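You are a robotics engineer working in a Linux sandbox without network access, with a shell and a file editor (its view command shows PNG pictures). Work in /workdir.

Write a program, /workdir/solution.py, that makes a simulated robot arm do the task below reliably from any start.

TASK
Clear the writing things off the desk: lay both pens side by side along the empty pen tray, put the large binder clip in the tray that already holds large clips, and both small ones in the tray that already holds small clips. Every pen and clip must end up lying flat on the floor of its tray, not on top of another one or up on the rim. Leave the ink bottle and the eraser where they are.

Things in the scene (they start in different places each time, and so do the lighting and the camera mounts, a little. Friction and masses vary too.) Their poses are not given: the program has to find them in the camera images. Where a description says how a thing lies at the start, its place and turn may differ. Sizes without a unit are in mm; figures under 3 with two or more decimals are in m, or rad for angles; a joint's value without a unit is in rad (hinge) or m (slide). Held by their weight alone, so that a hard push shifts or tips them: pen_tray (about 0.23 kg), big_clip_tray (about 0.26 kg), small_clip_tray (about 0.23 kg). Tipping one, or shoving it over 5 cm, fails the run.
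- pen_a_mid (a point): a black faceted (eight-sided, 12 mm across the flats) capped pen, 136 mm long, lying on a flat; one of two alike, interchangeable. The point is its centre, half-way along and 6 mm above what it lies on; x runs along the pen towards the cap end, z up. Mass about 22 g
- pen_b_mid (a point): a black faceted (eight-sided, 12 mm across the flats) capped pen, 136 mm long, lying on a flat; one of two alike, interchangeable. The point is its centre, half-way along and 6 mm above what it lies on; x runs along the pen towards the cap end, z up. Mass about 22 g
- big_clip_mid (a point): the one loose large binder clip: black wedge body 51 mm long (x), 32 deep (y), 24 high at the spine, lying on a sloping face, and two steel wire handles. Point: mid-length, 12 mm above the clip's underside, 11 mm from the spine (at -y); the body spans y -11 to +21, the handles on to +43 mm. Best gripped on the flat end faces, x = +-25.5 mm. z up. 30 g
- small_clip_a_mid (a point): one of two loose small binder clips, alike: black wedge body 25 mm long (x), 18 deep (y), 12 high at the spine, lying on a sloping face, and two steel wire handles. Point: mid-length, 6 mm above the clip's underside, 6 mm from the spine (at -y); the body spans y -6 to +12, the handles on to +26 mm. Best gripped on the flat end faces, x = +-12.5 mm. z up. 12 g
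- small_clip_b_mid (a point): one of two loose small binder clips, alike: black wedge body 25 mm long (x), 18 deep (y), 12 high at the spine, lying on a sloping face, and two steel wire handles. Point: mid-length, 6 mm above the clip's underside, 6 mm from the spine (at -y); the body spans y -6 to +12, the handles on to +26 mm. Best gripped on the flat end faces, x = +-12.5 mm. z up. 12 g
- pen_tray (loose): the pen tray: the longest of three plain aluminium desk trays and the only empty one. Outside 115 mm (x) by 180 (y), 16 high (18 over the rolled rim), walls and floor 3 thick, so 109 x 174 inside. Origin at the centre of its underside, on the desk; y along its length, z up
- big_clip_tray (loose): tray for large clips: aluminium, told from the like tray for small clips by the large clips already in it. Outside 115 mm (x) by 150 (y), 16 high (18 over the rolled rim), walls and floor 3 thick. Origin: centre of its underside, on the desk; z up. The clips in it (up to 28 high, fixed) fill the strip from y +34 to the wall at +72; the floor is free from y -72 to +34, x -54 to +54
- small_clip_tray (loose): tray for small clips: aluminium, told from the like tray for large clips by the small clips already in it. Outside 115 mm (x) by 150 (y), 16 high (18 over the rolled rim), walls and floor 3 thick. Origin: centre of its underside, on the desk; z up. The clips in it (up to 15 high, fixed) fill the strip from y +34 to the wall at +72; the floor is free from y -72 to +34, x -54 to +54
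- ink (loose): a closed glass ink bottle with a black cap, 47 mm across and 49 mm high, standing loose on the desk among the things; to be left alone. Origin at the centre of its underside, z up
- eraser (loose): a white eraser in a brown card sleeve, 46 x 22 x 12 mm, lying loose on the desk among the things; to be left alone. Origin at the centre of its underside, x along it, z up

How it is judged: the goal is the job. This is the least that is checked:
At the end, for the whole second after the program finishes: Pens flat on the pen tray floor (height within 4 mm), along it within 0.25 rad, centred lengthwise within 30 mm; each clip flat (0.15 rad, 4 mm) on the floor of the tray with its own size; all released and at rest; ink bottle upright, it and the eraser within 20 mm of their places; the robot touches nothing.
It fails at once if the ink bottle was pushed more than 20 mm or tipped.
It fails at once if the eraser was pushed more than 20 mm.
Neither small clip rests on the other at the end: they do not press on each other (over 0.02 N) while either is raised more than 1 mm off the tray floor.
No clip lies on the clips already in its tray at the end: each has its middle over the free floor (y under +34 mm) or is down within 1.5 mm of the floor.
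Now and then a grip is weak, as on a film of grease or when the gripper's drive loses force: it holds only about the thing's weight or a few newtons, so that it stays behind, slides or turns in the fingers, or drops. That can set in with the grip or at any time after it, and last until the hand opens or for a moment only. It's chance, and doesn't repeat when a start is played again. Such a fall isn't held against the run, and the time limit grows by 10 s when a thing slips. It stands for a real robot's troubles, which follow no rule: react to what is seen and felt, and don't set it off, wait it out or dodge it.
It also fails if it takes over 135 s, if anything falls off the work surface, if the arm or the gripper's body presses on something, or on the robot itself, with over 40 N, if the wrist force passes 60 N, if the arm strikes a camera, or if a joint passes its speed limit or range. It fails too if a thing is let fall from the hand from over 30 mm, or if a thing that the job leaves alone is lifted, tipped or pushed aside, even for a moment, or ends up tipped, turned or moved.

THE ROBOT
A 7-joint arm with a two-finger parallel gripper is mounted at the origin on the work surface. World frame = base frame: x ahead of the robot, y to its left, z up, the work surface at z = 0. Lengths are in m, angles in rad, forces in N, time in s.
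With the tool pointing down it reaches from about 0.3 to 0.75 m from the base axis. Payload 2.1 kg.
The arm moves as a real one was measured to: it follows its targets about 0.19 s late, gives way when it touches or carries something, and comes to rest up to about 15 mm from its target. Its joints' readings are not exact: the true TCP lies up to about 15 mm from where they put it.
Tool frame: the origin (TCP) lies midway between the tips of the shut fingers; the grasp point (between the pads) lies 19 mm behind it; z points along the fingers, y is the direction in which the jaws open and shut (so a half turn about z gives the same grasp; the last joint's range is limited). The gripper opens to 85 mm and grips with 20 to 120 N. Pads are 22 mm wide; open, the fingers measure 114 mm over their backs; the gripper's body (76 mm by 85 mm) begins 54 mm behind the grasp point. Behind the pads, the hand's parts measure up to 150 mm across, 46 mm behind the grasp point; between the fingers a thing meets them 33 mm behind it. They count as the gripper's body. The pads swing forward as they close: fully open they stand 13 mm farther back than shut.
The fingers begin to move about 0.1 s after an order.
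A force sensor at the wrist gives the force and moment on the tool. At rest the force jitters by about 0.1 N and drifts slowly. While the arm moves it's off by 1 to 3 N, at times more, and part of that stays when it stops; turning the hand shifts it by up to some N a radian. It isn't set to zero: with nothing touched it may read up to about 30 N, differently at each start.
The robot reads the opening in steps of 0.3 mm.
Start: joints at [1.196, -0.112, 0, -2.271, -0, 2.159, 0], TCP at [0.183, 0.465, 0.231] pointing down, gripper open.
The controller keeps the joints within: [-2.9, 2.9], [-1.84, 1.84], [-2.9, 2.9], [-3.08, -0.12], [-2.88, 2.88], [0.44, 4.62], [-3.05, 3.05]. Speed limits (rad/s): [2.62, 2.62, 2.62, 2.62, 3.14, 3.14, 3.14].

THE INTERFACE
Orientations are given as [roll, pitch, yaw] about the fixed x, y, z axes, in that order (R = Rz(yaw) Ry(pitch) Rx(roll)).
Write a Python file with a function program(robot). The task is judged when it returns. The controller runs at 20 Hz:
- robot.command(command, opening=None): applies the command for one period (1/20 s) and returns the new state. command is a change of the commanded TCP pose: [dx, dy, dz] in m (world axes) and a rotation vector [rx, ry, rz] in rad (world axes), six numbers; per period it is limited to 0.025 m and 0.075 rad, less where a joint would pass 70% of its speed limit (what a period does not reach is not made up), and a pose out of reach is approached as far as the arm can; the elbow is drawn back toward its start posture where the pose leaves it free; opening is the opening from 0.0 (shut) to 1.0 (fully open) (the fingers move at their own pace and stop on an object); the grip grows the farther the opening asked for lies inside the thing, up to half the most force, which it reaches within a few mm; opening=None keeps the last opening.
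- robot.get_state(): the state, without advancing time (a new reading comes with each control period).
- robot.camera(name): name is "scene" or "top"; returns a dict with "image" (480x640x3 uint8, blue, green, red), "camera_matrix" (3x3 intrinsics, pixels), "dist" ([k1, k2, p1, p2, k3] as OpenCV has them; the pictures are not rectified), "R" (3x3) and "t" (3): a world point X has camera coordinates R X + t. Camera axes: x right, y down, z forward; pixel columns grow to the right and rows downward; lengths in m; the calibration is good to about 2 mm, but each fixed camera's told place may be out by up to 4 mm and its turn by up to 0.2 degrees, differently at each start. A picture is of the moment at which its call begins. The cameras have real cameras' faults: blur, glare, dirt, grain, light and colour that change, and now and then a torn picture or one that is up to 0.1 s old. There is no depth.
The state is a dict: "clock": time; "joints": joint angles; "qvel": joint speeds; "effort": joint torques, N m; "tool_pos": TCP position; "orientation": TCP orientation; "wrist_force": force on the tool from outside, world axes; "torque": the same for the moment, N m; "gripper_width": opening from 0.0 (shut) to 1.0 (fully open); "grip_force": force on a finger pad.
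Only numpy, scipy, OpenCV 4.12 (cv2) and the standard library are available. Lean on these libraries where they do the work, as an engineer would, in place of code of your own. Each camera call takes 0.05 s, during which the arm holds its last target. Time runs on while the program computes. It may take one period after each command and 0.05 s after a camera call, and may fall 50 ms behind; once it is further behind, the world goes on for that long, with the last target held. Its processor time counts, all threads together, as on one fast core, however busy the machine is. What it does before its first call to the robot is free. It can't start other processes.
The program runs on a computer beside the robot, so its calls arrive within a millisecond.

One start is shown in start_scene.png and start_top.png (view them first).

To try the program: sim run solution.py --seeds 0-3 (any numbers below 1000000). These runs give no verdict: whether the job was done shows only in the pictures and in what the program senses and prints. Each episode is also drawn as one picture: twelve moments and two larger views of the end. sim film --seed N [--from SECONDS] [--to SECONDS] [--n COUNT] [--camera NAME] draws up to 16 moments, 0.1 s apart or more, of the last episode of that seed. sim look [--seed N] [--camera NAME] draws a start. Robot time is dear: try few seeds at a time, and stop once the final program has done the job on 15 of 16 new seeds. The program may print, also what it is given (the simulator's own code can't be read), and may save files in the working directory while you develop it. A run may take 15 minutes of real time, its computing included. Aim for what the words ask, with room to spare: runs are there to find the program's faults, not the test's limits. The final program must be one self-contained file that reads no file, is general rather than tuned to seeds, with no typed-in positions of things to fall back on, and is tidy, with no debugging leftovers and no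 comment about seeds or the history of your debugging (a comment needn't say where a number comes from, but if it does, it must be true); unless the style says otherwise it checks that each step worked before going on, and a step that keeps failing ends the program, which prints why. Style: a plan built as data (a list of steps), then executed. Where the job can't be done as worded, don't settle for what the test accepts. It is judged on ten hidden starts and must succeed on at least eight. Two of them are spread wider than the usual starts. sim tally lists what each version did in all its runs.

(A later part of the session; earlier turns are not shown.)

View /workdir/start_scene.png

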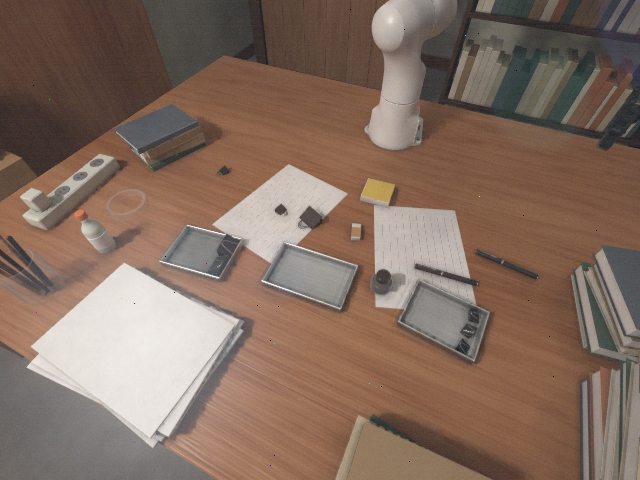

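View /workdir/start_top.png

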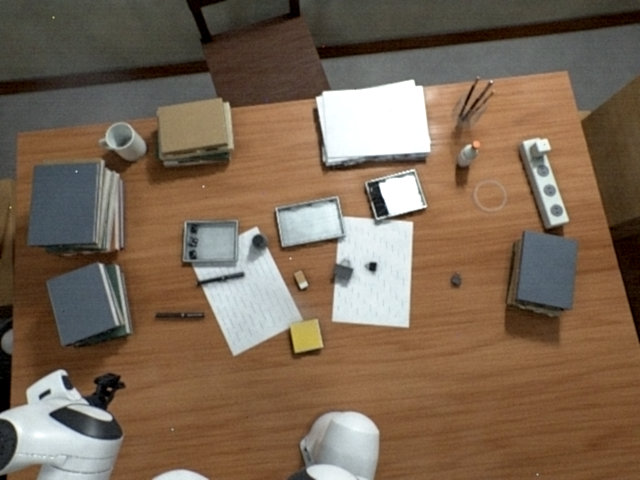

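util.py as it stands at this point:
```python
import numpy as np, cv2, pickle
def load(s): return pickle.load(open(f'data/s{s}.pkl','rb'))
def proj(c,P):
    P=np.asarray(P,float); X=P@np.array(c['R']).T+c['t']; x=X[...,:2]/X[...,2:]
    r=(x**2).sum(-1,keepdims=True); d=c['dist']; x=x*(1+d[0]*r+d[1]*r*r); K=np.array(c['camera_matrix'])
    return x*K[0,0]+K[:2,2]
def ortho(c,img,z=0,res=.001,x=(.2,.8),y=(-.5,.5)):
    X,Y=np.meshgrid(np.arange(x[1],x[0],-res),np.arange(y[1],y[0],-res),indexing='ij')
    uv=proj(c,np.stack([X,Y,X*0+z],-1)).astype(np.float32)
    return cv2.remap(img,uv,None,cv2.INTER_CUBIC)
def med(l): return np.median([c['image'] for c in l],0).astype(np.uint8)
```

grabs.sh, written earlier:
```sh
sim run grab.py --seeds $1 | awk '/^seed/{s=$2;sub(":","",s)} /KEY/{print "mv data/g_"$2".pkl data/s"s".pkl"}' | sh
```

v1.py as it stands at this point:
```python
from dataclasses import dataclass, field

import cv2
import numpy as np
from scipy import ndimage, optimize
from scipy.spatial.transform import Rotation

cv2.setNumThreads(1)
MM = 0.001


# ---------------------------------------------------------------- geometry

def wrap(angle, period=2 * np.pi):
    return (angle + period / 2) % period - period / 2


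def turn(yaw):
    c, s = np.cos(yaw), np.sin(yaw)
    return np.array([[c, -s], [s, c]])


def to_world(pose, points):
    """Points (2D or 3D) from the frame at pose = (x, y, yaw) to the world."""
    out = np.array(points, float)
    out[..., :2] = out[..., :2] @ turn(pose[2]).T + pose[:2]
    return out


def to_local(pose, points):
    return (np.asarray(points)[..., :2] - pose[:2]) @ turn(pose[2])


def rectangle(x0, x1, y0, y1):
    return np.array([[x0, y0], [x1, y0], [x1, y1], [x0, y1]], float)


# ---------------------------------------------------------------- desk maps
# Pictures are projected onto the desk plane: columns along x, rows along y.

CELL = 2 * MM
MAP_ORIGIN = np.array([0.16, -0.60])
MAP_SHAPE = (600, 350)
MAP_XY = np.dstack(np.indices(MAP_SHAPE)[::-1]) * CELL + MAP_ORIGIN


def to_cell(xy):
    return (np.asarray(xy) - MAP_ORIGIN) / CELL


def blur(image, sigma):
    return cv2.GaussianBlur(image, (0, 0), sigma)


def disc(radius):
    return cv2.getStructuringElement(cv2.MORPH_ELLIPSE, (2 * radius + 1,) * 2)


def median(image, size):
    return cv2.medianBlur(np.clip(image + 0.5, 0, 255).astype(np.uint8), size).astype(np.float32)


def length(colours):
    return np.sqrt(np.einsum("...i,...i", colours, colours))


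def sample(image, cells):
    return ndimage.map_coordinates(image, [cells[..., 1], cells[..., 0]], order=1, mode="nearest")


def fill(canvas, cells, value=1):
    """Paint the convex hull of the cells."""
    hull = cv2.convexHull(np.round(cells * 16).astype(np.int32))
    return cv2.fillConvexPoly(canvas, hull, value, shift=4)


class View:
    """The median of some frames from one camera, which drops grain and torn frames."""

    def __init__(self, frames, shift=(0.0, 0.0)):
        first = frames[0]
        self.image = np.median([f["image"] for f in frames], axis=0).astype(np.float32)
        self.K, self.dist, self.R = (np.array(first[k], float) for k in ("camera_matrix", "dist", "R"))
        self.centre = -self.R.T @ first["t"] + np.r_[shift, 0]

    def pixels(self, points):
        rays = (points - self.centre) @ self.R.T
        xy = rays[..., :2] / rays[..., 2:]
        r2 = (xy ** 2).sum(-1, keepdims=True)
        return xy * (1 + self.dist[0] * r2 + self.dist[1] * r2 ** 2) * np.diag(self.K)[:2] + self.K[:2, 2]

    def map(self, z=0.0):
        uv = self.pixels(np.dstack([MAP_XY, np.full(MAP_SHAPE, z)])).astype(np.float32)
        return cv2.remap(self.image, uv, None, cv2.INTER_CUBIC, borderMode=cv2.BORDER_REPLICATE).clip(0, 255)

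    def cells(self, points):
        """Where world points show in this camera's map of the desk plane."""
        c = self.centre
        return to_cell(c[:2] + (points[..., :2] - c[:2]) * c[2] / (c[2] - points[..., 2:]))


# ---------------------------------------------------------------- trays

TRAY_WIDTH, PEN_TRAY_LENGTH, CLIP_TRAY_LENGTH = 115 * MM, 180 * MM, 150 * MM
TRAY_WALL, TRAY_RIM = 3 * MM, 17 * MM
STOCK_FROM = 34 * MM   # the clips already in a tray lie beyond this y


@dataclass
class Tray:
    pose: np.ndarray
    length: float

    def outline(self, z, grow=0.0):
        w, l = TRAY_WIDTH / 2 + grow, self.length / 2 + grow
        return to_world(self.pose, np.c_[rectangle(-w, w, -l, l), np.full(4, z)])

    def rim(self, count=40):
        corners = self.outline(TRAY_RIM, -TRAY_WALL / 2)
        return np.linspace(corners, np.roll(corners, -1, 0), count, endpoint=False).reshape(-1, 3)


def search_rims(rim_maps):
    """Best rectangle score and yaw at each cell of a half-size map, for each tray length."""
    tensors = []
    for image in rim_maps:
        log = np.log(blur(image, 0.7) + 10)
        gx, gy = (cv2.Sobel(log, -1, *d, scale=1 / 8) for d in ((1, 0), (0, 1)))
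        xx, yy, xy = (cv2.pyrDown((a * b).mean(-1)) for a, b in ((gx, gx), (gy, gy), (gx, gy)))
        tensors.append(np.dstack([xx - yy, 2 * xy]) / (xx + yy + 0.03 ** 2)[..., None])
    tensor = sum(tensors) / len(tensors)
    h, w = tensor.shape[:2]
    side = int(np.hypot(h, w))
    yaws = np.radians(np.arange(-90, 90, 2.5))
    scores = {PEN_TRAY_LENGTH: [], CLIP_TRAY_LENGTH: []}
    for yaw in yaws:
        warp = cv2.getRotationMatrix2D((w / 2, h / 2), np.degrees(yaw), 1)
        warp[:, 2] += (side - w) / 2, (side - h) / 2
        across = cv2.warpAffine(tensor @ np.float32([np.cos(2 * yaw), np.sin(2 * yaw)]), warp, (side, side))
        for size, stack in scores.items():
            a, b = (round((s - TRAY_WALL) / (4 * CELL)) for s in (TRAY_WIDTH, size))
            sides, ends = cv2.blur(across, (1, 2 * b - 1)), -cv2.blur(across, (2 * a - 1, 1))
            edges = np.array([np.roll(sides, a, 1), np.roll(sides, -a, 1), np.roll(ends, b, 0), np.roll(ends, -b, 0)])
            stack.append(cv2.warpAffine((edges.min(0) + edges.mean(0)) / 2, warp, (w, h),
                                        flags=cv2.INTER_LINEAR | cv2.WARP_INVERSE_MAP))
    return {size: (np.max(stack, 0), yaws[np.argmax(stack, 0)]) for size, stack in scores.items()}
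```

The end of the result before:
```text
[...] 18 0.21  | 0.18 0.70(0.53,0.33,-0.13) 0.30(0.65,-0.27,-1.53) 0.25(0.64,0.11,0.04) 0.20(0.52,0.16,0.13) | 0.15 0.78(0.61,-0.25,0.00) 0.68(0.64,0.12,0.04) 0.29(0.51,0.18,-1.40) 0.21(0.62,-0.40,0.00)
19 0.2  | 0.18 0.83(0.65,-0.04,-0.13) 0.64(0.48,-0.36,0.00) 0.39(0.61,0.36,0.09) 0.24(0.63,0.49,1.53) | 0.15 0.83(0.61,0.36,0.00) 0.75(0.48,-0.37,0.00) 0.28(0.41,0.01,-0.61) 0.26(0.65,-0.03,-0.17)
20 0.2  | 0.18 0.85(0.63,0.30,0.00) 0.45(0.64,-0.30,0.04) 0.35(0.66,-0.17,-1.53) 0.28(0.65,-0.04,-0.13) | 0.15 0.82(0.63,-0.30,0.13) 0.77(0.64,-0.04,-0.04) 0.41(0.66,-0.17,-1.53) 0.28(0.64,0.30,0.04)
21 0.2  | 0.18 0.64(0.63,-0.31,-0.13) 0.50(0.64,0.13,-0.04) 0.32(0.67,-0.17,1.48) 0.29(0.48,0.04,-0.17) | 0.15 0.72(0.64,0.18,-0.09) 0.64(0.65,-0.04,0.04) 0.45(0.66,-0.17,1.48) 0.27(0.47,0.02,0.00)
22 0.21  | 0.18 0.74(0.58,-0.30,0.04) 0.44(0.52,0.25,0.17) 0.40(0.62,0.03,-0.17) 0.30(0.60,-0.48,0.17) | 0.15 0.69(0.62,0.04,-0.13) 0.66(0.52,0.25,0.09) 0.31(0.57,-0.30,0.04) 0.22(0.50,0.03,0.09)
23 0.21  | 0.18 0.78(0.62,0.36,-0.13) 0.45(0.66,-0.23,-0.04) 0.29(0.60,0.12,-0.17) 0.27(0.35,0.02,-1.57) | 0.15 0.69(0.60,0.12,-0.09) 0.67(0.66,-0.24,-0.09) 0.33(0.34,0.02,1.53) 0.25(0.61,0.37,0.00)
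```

```bash
cd /workdir; cat > v2.py <<'E'


def peaks(score, size, count):
    """The (row, column) of the highest local maxima."""
    found = np.argwhere((score == cv2.dilate(score, np.ones((size, size), np.uint8))) & (score > 0))
    return sorted(map(tuple, found), key=lambda p: -score[p])[:count]


def fit_rim(tray, rim_map):
    """The tray, moved so that its rim lies on the thin bright line in one camera's map."""
    log = np.log(rim_map[..., 0] + 10)
    ridge = np.tanh((blur(log, 0.7) - blur(log, 2.0)) / 0.2)
    scale = np.array([CELL, CELL, 0.02])

    def moved(step):
        return Tray(tray.pose + step * scale, tray.length)

    best = optimize.minimize(lambda step: -sample(ridge, to_cell(moved(step).rim()[:, :2])).mean(), np.zeros(3),
                             method="Nelder-Mead",
                             options={"initial_simplex": np.eye(4, 3) - 0.25, "xatol": 0.05, "fatol": 1e-3})
    return moved(best.x)


def darkness(tray, rim_maps, xs, ys):
    """How much darker than the tray's floor the maps are on a grid in the tray's frame: [camera, y, x]."""
    def grey(image, xs, ys):
        return sample(image.mean(-1), to_cell(to_world(tray.pose, np.dstack(np.meshgrid(xs, ys)))))

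    middle = np.linspace(-25, 25, 11) * MM
    return np.array([1 - grey(m, xs, ys) / np.median(grey(m, middle, middle)) for m in rim_maps])


def find_trays(views):
    """The trays by the kind of thing they take, and the shift that lines the top camera up with the scene one."""
    rim_maps = [v.map(TRAY_RIM) for v in views]
    found = {size: [(score[p], Tray(np.r_[MAP_XY[2 * p[0], 2 * p[1]], yaw[p]], size)) for p in peaks(score, 21, 5)]
             for size, (score, yaw) in search_rims(rim_maps).items()}

    def apart(trio):
        shapes = [np.float32(tray.outline(0, -4 * MM)[:, :2] / MM) for _, tray in trio]
        return all(cv2.intersectConvexConvex(a, b)[0] <= 0 for a, b in combinations(shapes, 2))

    trios = [(long, *pair) for long in found[PEN_TRAY_LENGTH] for pair in combinations(found[CLIP_TRAY_LENGTH], 2)]
    trio = max(filter(apart, trios), key=lambda t: sum(score for score, _ in t), default=None)
    if trio is None or min(score for score, _ in trio) < 0.3:
        raise StepFailed("the three trays are not all to be seen")
    fits = [[fit_rim(tray, m) for m in rim_maps] for _, tray in trio]
    shift = np.median([scene.pose[:2] - top.pose[:2] for scene, top in fits], axis=0)
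    pen_tray, *clip_trays = (scene for scene, _ in fits)

    # The stock marks a clip tray's +y end; large clips cover their strip, small ones leave much floor showing.
    xs, ys = np.linspace(-48, 48, 49) * MM, np.linspace(37, 67, 16) * MM
    cover = []
    for tray in clip_trays:
        if darkness(tray, rim_maps, xs, -ys).mean() > darkness(tray, rim_maps, xs, ys).mean():
            tray.pose[2] = wrap(tray.pose[2] + np.pi)
        dark = darkness(tray, rim_maps, xs, ys)
        cover.append(np.percentile(dark, 25, axis=(1, 2)).sum() / np.percentile(dark, 85, axis=(1, 2)).sum())
    small, big = (clip_trays[i] for i in np.argsort(cover))
    DBG.update(cover=np.sort(cover), sh=np.array([(a.pose-b.pose)*1e3 for a,b in fits]).round(1).tolist())  #DBG
    return {"pen": pen_tray, "big clip": big, "small clip": small}, shift


# ---------------------------------------------------------------- background

def tray_mask(view, trays, grow=4 * MM):
    mask = np.zeros(MAP_SHAPE, np.uint8)
    for tray in trays:
        fill(mask, view.cells(np.vstack([tray.outline(0, grow), tray.outline(TRAY_RIM, grow)])))
    return mask


def oddness(image, trays):
    """How far each cell's colour is from that of every broad surface (wood, paper) around it."""
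    image = median(image, 3)
    broad = median(image, 45)
    broad[trays > 0] = -1000
    odd = length(image - broad)
    for angle in np.arange(12) * np.pi / 6:
        odd = np.minimum(odd, length(image - np.roll(broad, np.round(22 * turn(angle)[0]).astype(int), (0, 1))))
    odd[trays > 0] = 0
    return cv2.morphologyEx(odd, cv2.MORPH_OPEN, np.ones((3, 3), np.uint8))
E
sed -i 's/^from dataclasses.*/&\nfrom itertools import combinations/; s/^MM = 0.001/&\nDBG = {}  #DBG\n\n\nclass StepFailed(Exception):\n    """A step did not do what it should have."""/' v1.py
cat v1.py v2.py > vis.py
cat > t2.py <<'E'
from vis import *
import util,time
T=[]
for s in range(24):
    d=util.load(s); V=[View(d[n][:5]) for n in('scene','top')]
    t=time.process_time(); tr,sh=find_trays(V); V[1]=View(d['top'][:5],sh)
    O=[oddness(v.map(),tray_mask(v,tr.values())) for v in V]
    print(s,round(time.process_time()-t,2),DBG,[round(t.pose[2],1).item() for t in tr.values()],round(tr['big clip'].pose[1],2))
    T.append(np.hstack([o[50:-50,30:280] for o in O])*3)
cv2.imwrite('pics/o0.png',np.vstack([np.hstack([T[j] for j in r]) for r in [(0,1,2,3),(4,5,7,8),(9,11,14,16),(17,18,21,22)]]))
E
export OMP_NUM_THREADS=1; python3 t2.py
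```

View /workdir/pics/o0.png

```text
0 0.47 {'cover': array([0.39031067, 0.64291877], dtype=float32), 'sh': [[-7.6, -2.9, 4.3], [-8.7, -1.0, 4.7], [-8.2, -2.5, 5.2]]} [-0.1, 0.1, -0.2] 0.07
1 0.46 {'cover': array([0.34138477, 0.4559987 ], dtype=float32), 'sh': [[5.1, -4.8, -4.5], [5.0, -6.7, -10.0], [2.2, -3.7, -32.9]]} [0.1, -0.0, 0.0] -0.22
2 0.45 {'cover': array([0.2764399 , 0.67324555], dtype=float32), 'sh': [[-5.7, 0.0, -13.2], [-6.1, 2.7, 1.8], [-5.2, 4.6, -3.9]]} [-0.1, -0.1, -0.1] 0.08
3 0.45 {'cover': array([0.3344312 , 0.46678203], dtype=float32), 'sh': [[-1.3, 3.7, -4.6], [-1.8, 2.0, -7.4], [-0.0, 4.5, 2.3]]} [0.0, 0.0, -0.1] 0.24
4 0.45 {'cover': array([0.2530513, 0.893432 ], dtype=float32), 'sh': [[-10.9, 3.9, 17.6], [2.1, 2.0, 0.3], [0.1, 1.6, 6.5]]} [-0.1, -0.1, -0.0] 0.07
5 0.45 {'cover': array([0.529168  , 0.83876264], dtype=float32), 'sh': [[3.0, -0.4, 6.7], [1.7, 0.0, 2.2], [1.3, 0.1, 3.9]]} [-0.1, -0.1, -0.1] 0.22
6 0.46 {'cover': array([0.3903981, 0.8309598], dtype=float32), 'sh': [[-10.3, -10.4, 169.2], [3.9, 2.2, -1.7], [3.4, 2.3, -0.8]]} [-0.0, -0.0, 0.1] 0.37
7 0.45 {'cover': array([0.4029638 , 0.90090626], dtype=float32), 'sh': [[-1.4, 1.9, 1.8], [-0.2, 1.6, -7.5], [0.5, 1.1, 4.2]]} [-0.1, 0.1, -0.1] 0.02
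8 0.44 {'cover': array([0.4204614 , 0.70831037], dtype=float32), 'sh': [[4.0, -0.5, -0.4], [2.9, 1.5, -6.2], [2.5, 1.2, -4.9]]} [0.1, -0.0, -0.1] -0.37
9 0.46 {'cover': array([0.37081486, 0.6349879 ], dtype=float32), 'sh': [[3.9, 2.9, 8.8], [-7.5, 1.3, 0.6], [-7.6, 1.6, 0.9]]} [0.1, 0.1, -0.1] 0.08
10 0.46 {'cover': array([0.17570648, 0.7946739 ], dtype=float32), 'sh': [[2.7, 4.1, -0.7], [1.1, 4.1, 3.9], [-0.7, -6.6, -3.8]]} [-0.1, 0.1, -0.1] 0.07
11 0.43 {'cover': array([0.4651249 , 0.74351215], dtype=float32), 'sh': [[4.1, -1.7, 4.5], [2.3, -0.5, -9.7], [0.5, 0.3, -3.3]]} [-0.1, -0.1, 0.0] -0.23
12 0.45 {'cover': array([0.46012953, 0.6808771 ], dtype=float32), 'sh': [[2.6, 0.1, 1.5], [2.6, -2.1, 8.7], [2.0, -0.1, 2.6]]} [-0.1, -0.1, 0.0] -0.1
13 0.45 {'cover': array([0.40722793, 0.7448288 ], dtype=float32), 'sh': [[-6.3, 0.2, 1.9], [-6.1, -2.4, -5.6], [-5.5, -0.7, -1.4]]} [-0.1, -0.1, 0.1] 0.07
14 0.43 {'cover': array([0.36418128, 0.6567042 ], dtype=float32), 'sh': [[1.8, -0.5, -0.2], [3.1, 2.3, 3.2], [1.1, -2.3, 3.6]]} [0.1, 0.1, -0.1] -0.34
15 0.45 {'cover': array([0.35159278, 0.7840086 ], dtype=float32), 'sh': [[-0.4, -3.0, 2.6], [0.2, -2.4, -5.2], [-0.3, 0.1, -10.8]]} [-0.1, -0.1, 0.1] -0.21
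16 0.45 {'cover': array([0.5446145 , 0.83324605], dtype=float32), 'sh': [[2.6, -6.6, 14.6], [5.6, -8.3, -2.3], [5.6, -8.1, -7.9]]} [-0.0, 0.1, 0.1] 0.04
17 0.43 {'cover': array([0.4321331 , 0.59414893], dtype=float32), 'sh': [[6.7, -4.7, 2.0], [8.0, -4.1, -0.1], [7.9, -3.6, 2.3]]} [-0.0, 0.0, 0.0] -0.25
18 0.44 {'cover': array([0.22931443, 0.6966281 ], dtype=float32), 'sh': [[2.5, -0.3, -6.3], [1.0, 3.3, 9.2], [2.5, 0.6, -2.0]]} [-0.1, 0.0, 0.1] -0.25
19 0.46 {'cover': array([0.39962646, 0.72185516], dtype=float32), 'sh': [[-4.7, -2.7, -1.5], [-3.2, -1.8, -17.7], [-5.5, -3.6, -27.5]]} [-0.1, 0.0, -0.0] -0.37
20 0.45 {'cover': array([0.34655482, 0.8475308 ], dtype=float32), 'sh': [[0.9, -0.4, -12.2], [-1.2, 0.2, -1.8], [-0.6, -0.0, -0.9]]} [0.0, 0.1, -0.1] -0.3
21 0.45 {'cover': array([0.3215445, 0.8559647], dtype=float32), 'sh': [[-5.1, -5.5, -1.3], [-5.5, 5.6, -2.4], [-7.1, 8.9, -3.7]]} [-0.1, -0.1, 0.1] 0.19
22 0.44 {'cover': array([0.3630549 , 0.72192526], dtype=float32), 'sh': [[-1.7, 5.9, 3.8], [-2.1, 4.0, 0.5], [-1.0, -8.8, 16.4]]} [0.0, 0.1, -0.1] 0.24
23 0.44 {'cover': array([0.1250191, 0.8697349], dtype=float32), 'sh': [[-2.9, 4.9, 3.2], [-2.6, 5.9, 0.8], [-2.4, 7.6, -1.5]]} [-0.1, -0.1, -0.0] 0.12
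[ WARN:0@12.570] global loadsave.cpp:1063 imwrite_ Unsupported depth image for selected encoder is fallbacked to CV_8U.
```

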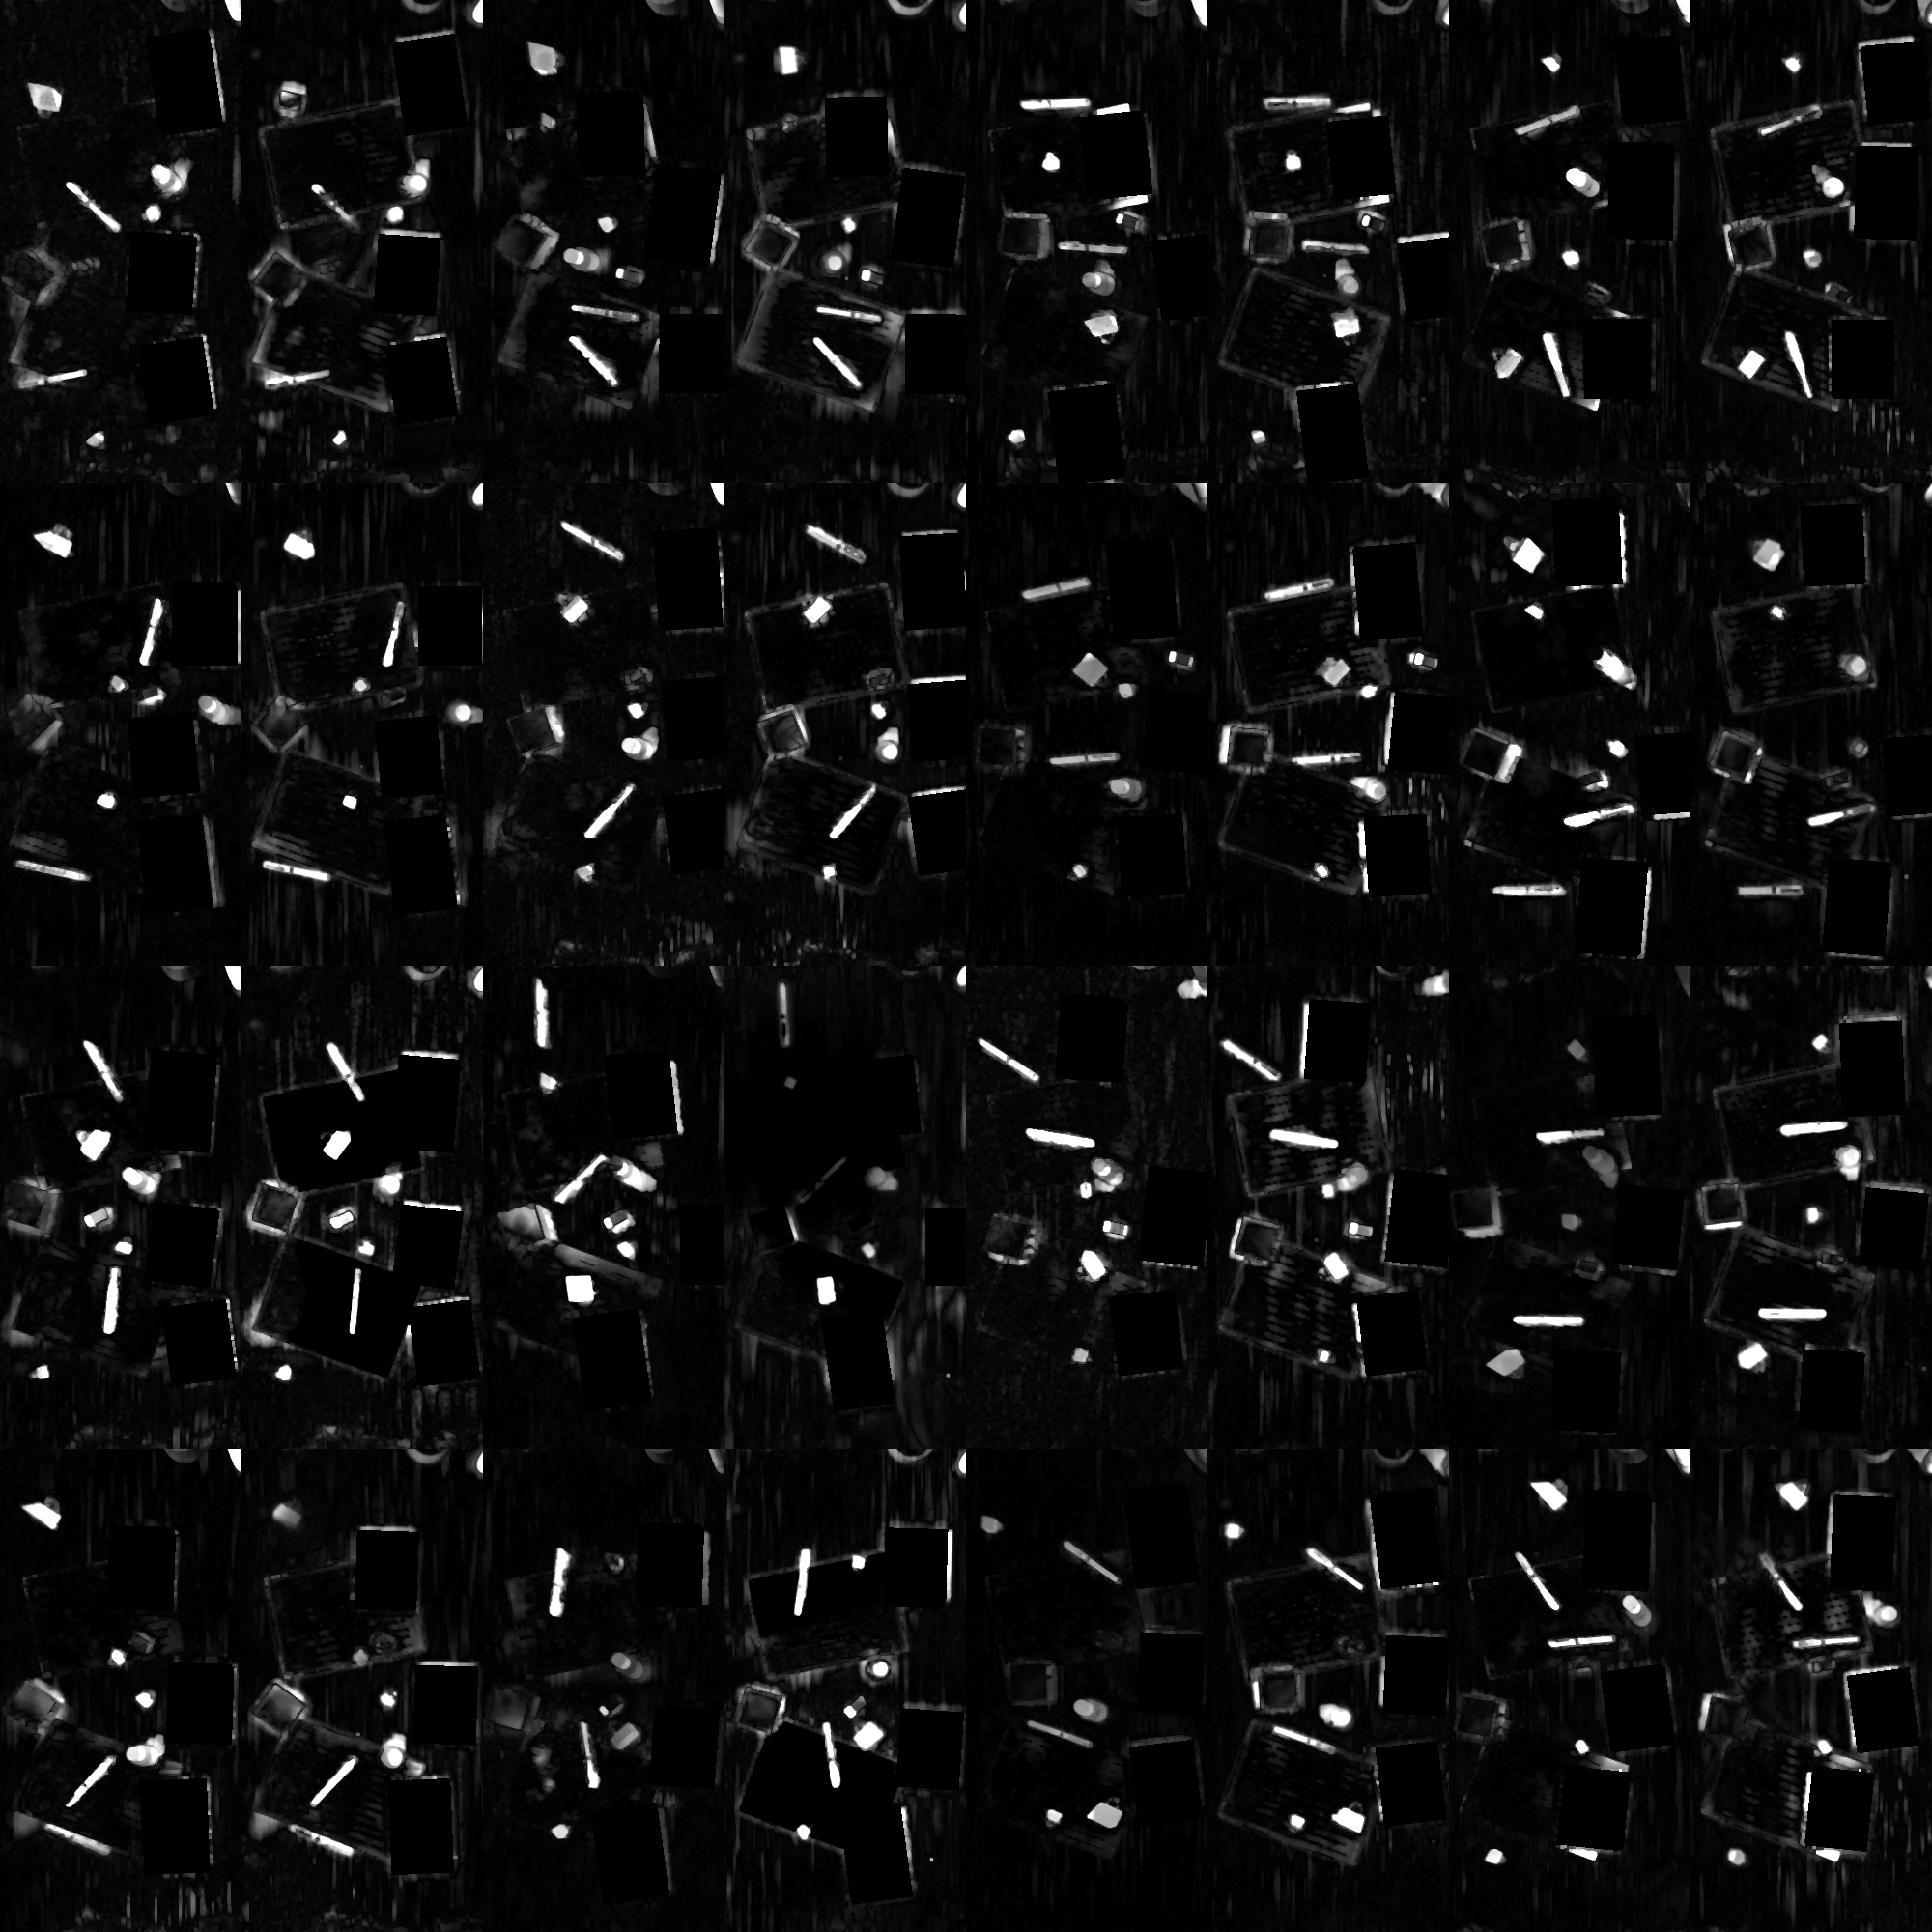

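```bash
cd /workdir; sh grabs.sh 24-47; python3 - <<'E'
import re
s=open('v2.py').read()
a=s.index('def fit_rim'); b=s.index('def darkness')
s=s[:a]+'''def fit_rim(tray, rim_maps):
    """The tray, moved so that its rim lies on the thin bright line that both cameras see."""
    logs = [np.log(m[..., 0] + 10) for m in rim_maps]
    ridge = sum(np.tanh((blur(log, 0.7) - blur(log, 2.0)) / 0.2) for log in logs)
    for size in (1.0, 0.25):
        steps = np.array(list(product(range(-3, 4), repeat=3))) * size * [1.5 * MM, 1.5 * MM, 0.015]
        tray = max((Tray(tray.pose + step, tray.length) for step in steps),
                   key=lambda t: sample(ridge, to_cell(t.rim()[:, :2])).mean())
    return tray


'''+s[b:]
a=s.index('    fits = [['); b=s.index('\n    # The stock')
s=s[:a]+'    pen_tray, *clip_trays = (fit_rim(tray, rim_maps) for _, tray in trio)\n'+s[b:]
s=re.sub(r'    DBG.update.*','    DBG.update(cover=np.sort(cover))  #DBG',s).replace('small}, shift','small}').replace(', and the shift that lines the top camera up with the scene one','')
open('v2.py','w').write(s)
s=open('v1.py').read()
s=s.replace('import combinations','import combinations, product')
s=s.replace('''def __init__(self, frames, shift=(0.0, 0.0)):
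''','''def __init__(self, frames, warp=np.eye(2, 3)):
''').replace(''' + np.r_[shift, 0]''','''
        self.warp = warp''').replace('''        uv = self.pixels(np.dstack([MAP_XY, np.full(MAP_SHAPE, z)])).astype(np.float32)
''','''        xy = cv2.transform(MAP_XY, self.warp)
        uv = self.pixels(np.dstack([xy, np.full(MAP_SHAPE, z)])).astype(np.float32)
''')
s=s.replace('''# ---------------------------------------------------------------- trays
''','''def register(scene, top):
    """The warp that takes desk places as the scene camera has them to those of the top camera.

    All work is done in the scene camera's frame, as that is the camera that sees the fingers.
    """
    def edges(view):
        log = np.log(blur(view.map(), 1.2) + 10)
        slope = np.dstack([cv2.Sobel(log[..., 0] - 0.7 * log[..., 2], -1, *d, scale=1 / 8) for d in ((1, 0), (0, 1))])
        return slope / (length(slope) + 0.03)[..., None]

    a, b = edges(scene), edges(top)
    rows, cols = np.nonzero((length(a) > 0.4) & WORK_AREA)
    xy, wanted = MAP_XY[rows, cols], a[rows, cols]
    middle = xy.mean(0)

    def warp(p):
        linear = turn(p[2] * 0.005) * (1 + p[3] * 0.005)
        return np.c_[linear, middle - linear @ middle + p[:2] * CELL]

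    def cost(p):
        cells = to_cell(cv2.transform(xy[None], warp(p))[0])
        match = sum(sample(b[..., i], cells) * wanted[:, i] for i in (0, 1))
        return -np.mean(match.clip(0) ** 2) * (1 - 0.003 * (p[2:] ** 2).sum())

    start = min((np.array([i, j, 0.0, 0.0]) for i, j in product(range(-6, 7, 2), repeat=2)), key=cost)
    return warp(descend(cost, start, 0.05).x)


# ---------------------------------------------------------------- trays
''')
s=s.replace('''

def to_cell''','''WORK_AREA = ((np.abs(MAP_XY[..., 1]) < 0.50) & (MAP_XY[..., 0] > 0.20) & (MAP_XY[..., 0] < 0.80)
             & (np.abs(np.linalg.norm(MAP_XY, axis=-1) - 0.53) < 0.27))


def to_cell''',1)
s=s.replace('''# ---------------------------------------------------------------- desk maps''','''def descend(cost, start, tolerance, budget=300):
    """Nelder-Mead from start, for parameters scaled so that 1 is a fair first step."""
    simplex = start + np.eye(len(start) + 1, len(start), -1)
    return optimize.minimize(cost, start, method="Nelder-Mead", options={
        "initial_simplex": simplex, "xatol": tolerance, "fatol": np.inf, "maxfev": budget})


# ---------------------------------------------------------------- desk maps''')
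open('v1.py','w').write(s)
E
cat v1.py v2.py > vis.py
cat > t2.py <<'E'
from vis import *
import util,time
T=[]
for s in range(48):
    d=util.load(s); V=[View(d[n][:5]) for n in('scene','top')]
    t=time.process_time(); W=register(*V); V[1].warp=W; tr=find_trays(V)
    print(s,round(time.process_time()-t,2),DBG['cover'].round(2),((W@[.55,0,1]-[.55,0])*-1e3).round(1),((W[0,:2]-[1,0])*1e3).round(1),[round(t.pose[2],1).item() for t in tr.values()])
    r=[]
    for k in ('big clip','small clip'):
      for v in V:
        g=np.dstack(np.meshgrid(np.arange(-65,65),np.arange(85,-85,-1)))*MM
        im=cv2.remap(v.map(TRAY_RIM),to_cell(to_world(tr[k].pose,g)).astype('f'),None,1); r.append(im.astype(np.uint8))
    im=np.hstack(r); cv2.putText(im,str(s),(20,140),0,.8,(0,0,255),2); T.append(im)
cv2.imwrite('pics/o0.png',np.vstack([np.hstack(T[i:i+4]) for i in range(0,48,4)]))
E
export OMP_NUM_THREADS=1; python3 t2.py
```

View /workdir/pics/o0.png

```text
0 0.54 [0.41 0.63] [-14.  -4.] [ 0. -0.] [-0.1, 0.1, -0.2]
1 0.51 [0.4 0.5] [ 1.8 -7. ] [ 6.4 -2.5] [0.1, 0.0, 0.0]
2 0.56 [0.29 0.68] [-7.6  0.5] [ 9.1 -5.2] [-0.1, -0.1, -0.1]
3 0.57 [0.32 0.46] [-5.3  0.6] [ 5.5 -9.5] [0.0, 0.0, -0.1]
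4 0.5 [0.23 0.89] [-4. -2.] [ 0. -0.] [-0.1, -0.1, -0.0]
5 0.57 [0.53 0.83] [-2. -4.] [ 0. -0.] [-0.1, -0.1, -0.1]
6 0.48 [0.38 0.83] [-0. -0.] [ 0. -0.] [-0.0, -0.1, 0.1]
7 0.5 [0.39 0.88] [-12.  -2.] [ 0. -0.] [-0.1, 0.1, -0.1]
8 0.56 [0.43 0.72] [-1.9  1.7] [7.8 6.8] [0.1, -0.0, -0.1]
9 0.54 [0.39 0.66] [-10.  -0.] [ 0. -0.] [0.1, 0.1, -0.1]
10 0.51 [0.23 0.8 ] [-0.  2.] [ 0. -0.] [-0.1, 0.1, -0.1]
11 0.52 [0.51 0.74] [-8.6 -6.5] [-7.   4.1] [-0.1, -0.1, 0.0]
12 0.48 [0.51 0.64] [-8. -4.] [ 0. -0.] [-0.1, -0.1, 0.0]
13 0.52 [0.48 0.75] [-10.7  -2.5] [ 8.1 -2.4] [-0.1, -0.1, 0.1]
14 0.65 [0.38 0.64] [ 0. -2.] [ 0.2 -0. ] [0.1, 0.1, -0.1]
15 0.52 [0.36 0.79] [-0. -4.] [ 0. -0.] [-0.1, -0.1, 0.1]
16 0.48 [0.55 0.86] [2.7 7.2] [ 7.8 -4.4] [-0.0, 0.1, 0.1]
17 0.5 [0.49 0.63] [-0. -8.] [ 0. -0.] [-0.0, 0.0, 0.0]
18 0.49 [0.2  0.68] [-6.5  1.2] [12.4  9.8] [-0.1, 0.0, 0.1]
19 0.54 [0.42 0.8 ] [-8. -4.] [ 0. -0.] [-0.1, 0.0, -0.0]
20 0.52 [0.36 0.84] [-4. -2.] [ 0. -0.] [0.0, 0.1, -0.1]
21 0.5 [0.22 0.93] [-10.8  -7.1] [ 6.2 -9.7] [-0.1, -0.1, 0.1]
22 0.54 [0.35 0.87] [-12.  -0.] [ 0. -0.] [0.0, 0.1, -0.1]
23 0.51 [0.08 0.88] [-4.  4.] [ 0. -0.] [-0.1, -0.1, -0.0]
24 0.51 [0.37 0.65] [-6. -8.] [ 0. -0.] [0.0, -0.1, -0.0]
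25 0.5 [0.41 0.79] [-0. -4.] [ 0. -0.] [-0.0, 0.1, 0.1]
26 0.53 [0.53 0.72] [-0.  2.] [ 0. -0.] [0.1, -0.1, -0.0]
27 0.55 [0.26 0.86] [-4.  4.] [ 0. -0.] [-0.0, -0.1, -0.1]
28 0.56 [0.48 0.78] [-4.  -0.3] [8.5 0.1] [-0.1, 0.1, 0.1]
29 0.51 [0.36 0.79] [ 1.2 -4.9] [  2.9 -11.5] [-0.1, -0.0, 0.0]
30 0.53 [0.4  0.44] [-0. -0.] [ 0. -0.] [0.0, -0.1, 0.0]
31 0.53 [0.56 0.87] [-14.  -4.] [ 0. -0.] [-0.0, -0.1, 0.1]
32 0.55 [0.45 0.5 ] [-5.5 -9.4] [-3.1 -5.4] [-0.1, 0.1, 0.0]
33 0.52 [0.32 0.81] [-8. -4.] [ 0. -0.] [-0.1, 0.0, -0.1]
34 0.54 [0.36 0.78] [-2. -0.] [ 0. -0.] [0.0, 0.1, 0.1]
35 0.52 [0.32 0.85] [-5.1 -7.6] [  4.5 -13.4] [0.1, 0.1, -0.1]
36 0.52 [0.18 0.85] [-0.  4.] [ 0. -0.] [-0.0, 0.1, -0.0]
37 0.6 [0.43 0.62] [-1.1  1.8] [  6.  -10.9] [0.1, -0.1, 0.1]
38 0.51 [0.43 0.72] [-12.  -8.] [ 0. -0.] [0.0, 0.0, -0.1]
39 0.52 [0.09 0.69] [4. 2.] [ 0. -0.] [-0.1, -0.1, 0.0]
40 0.52 [0.38 0.79] [4. 4.] [ 0. -0.] [-0.1, -0.0, -0.1]
41 0.52 [0.22 0.88] [-0. -4.] [ 0. -0.] [0.1, 0.0, 0.1]
42 0.52 [0.23 0.85] [-4. -0.] [ 0. -0.] [0.1, 0.1, 0.1]
43 0.49 [0.39 0.9 ] [-2.4 -2.6] [ 2.7 -7.6] [0.1, -0.1, 0.1]
44 0.48 [0.36 0.87] [-0. -0.] [ 0. -0.] [0.1, -0.0, -0.0]
45 0.63 [0.26 0.81] [-14.  -0.] [ 0. -0.] [0.1, 0.0, 0.1]
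46 0.54 [0.36 0.87] [-6. -0.] [ 0. -0.] [0.0, 0.1, 0.0]
47 0.52 [0.41 0.76] [-6. -8.] [ 0. -0.] [-0.1, 0.1, 0.1]
```

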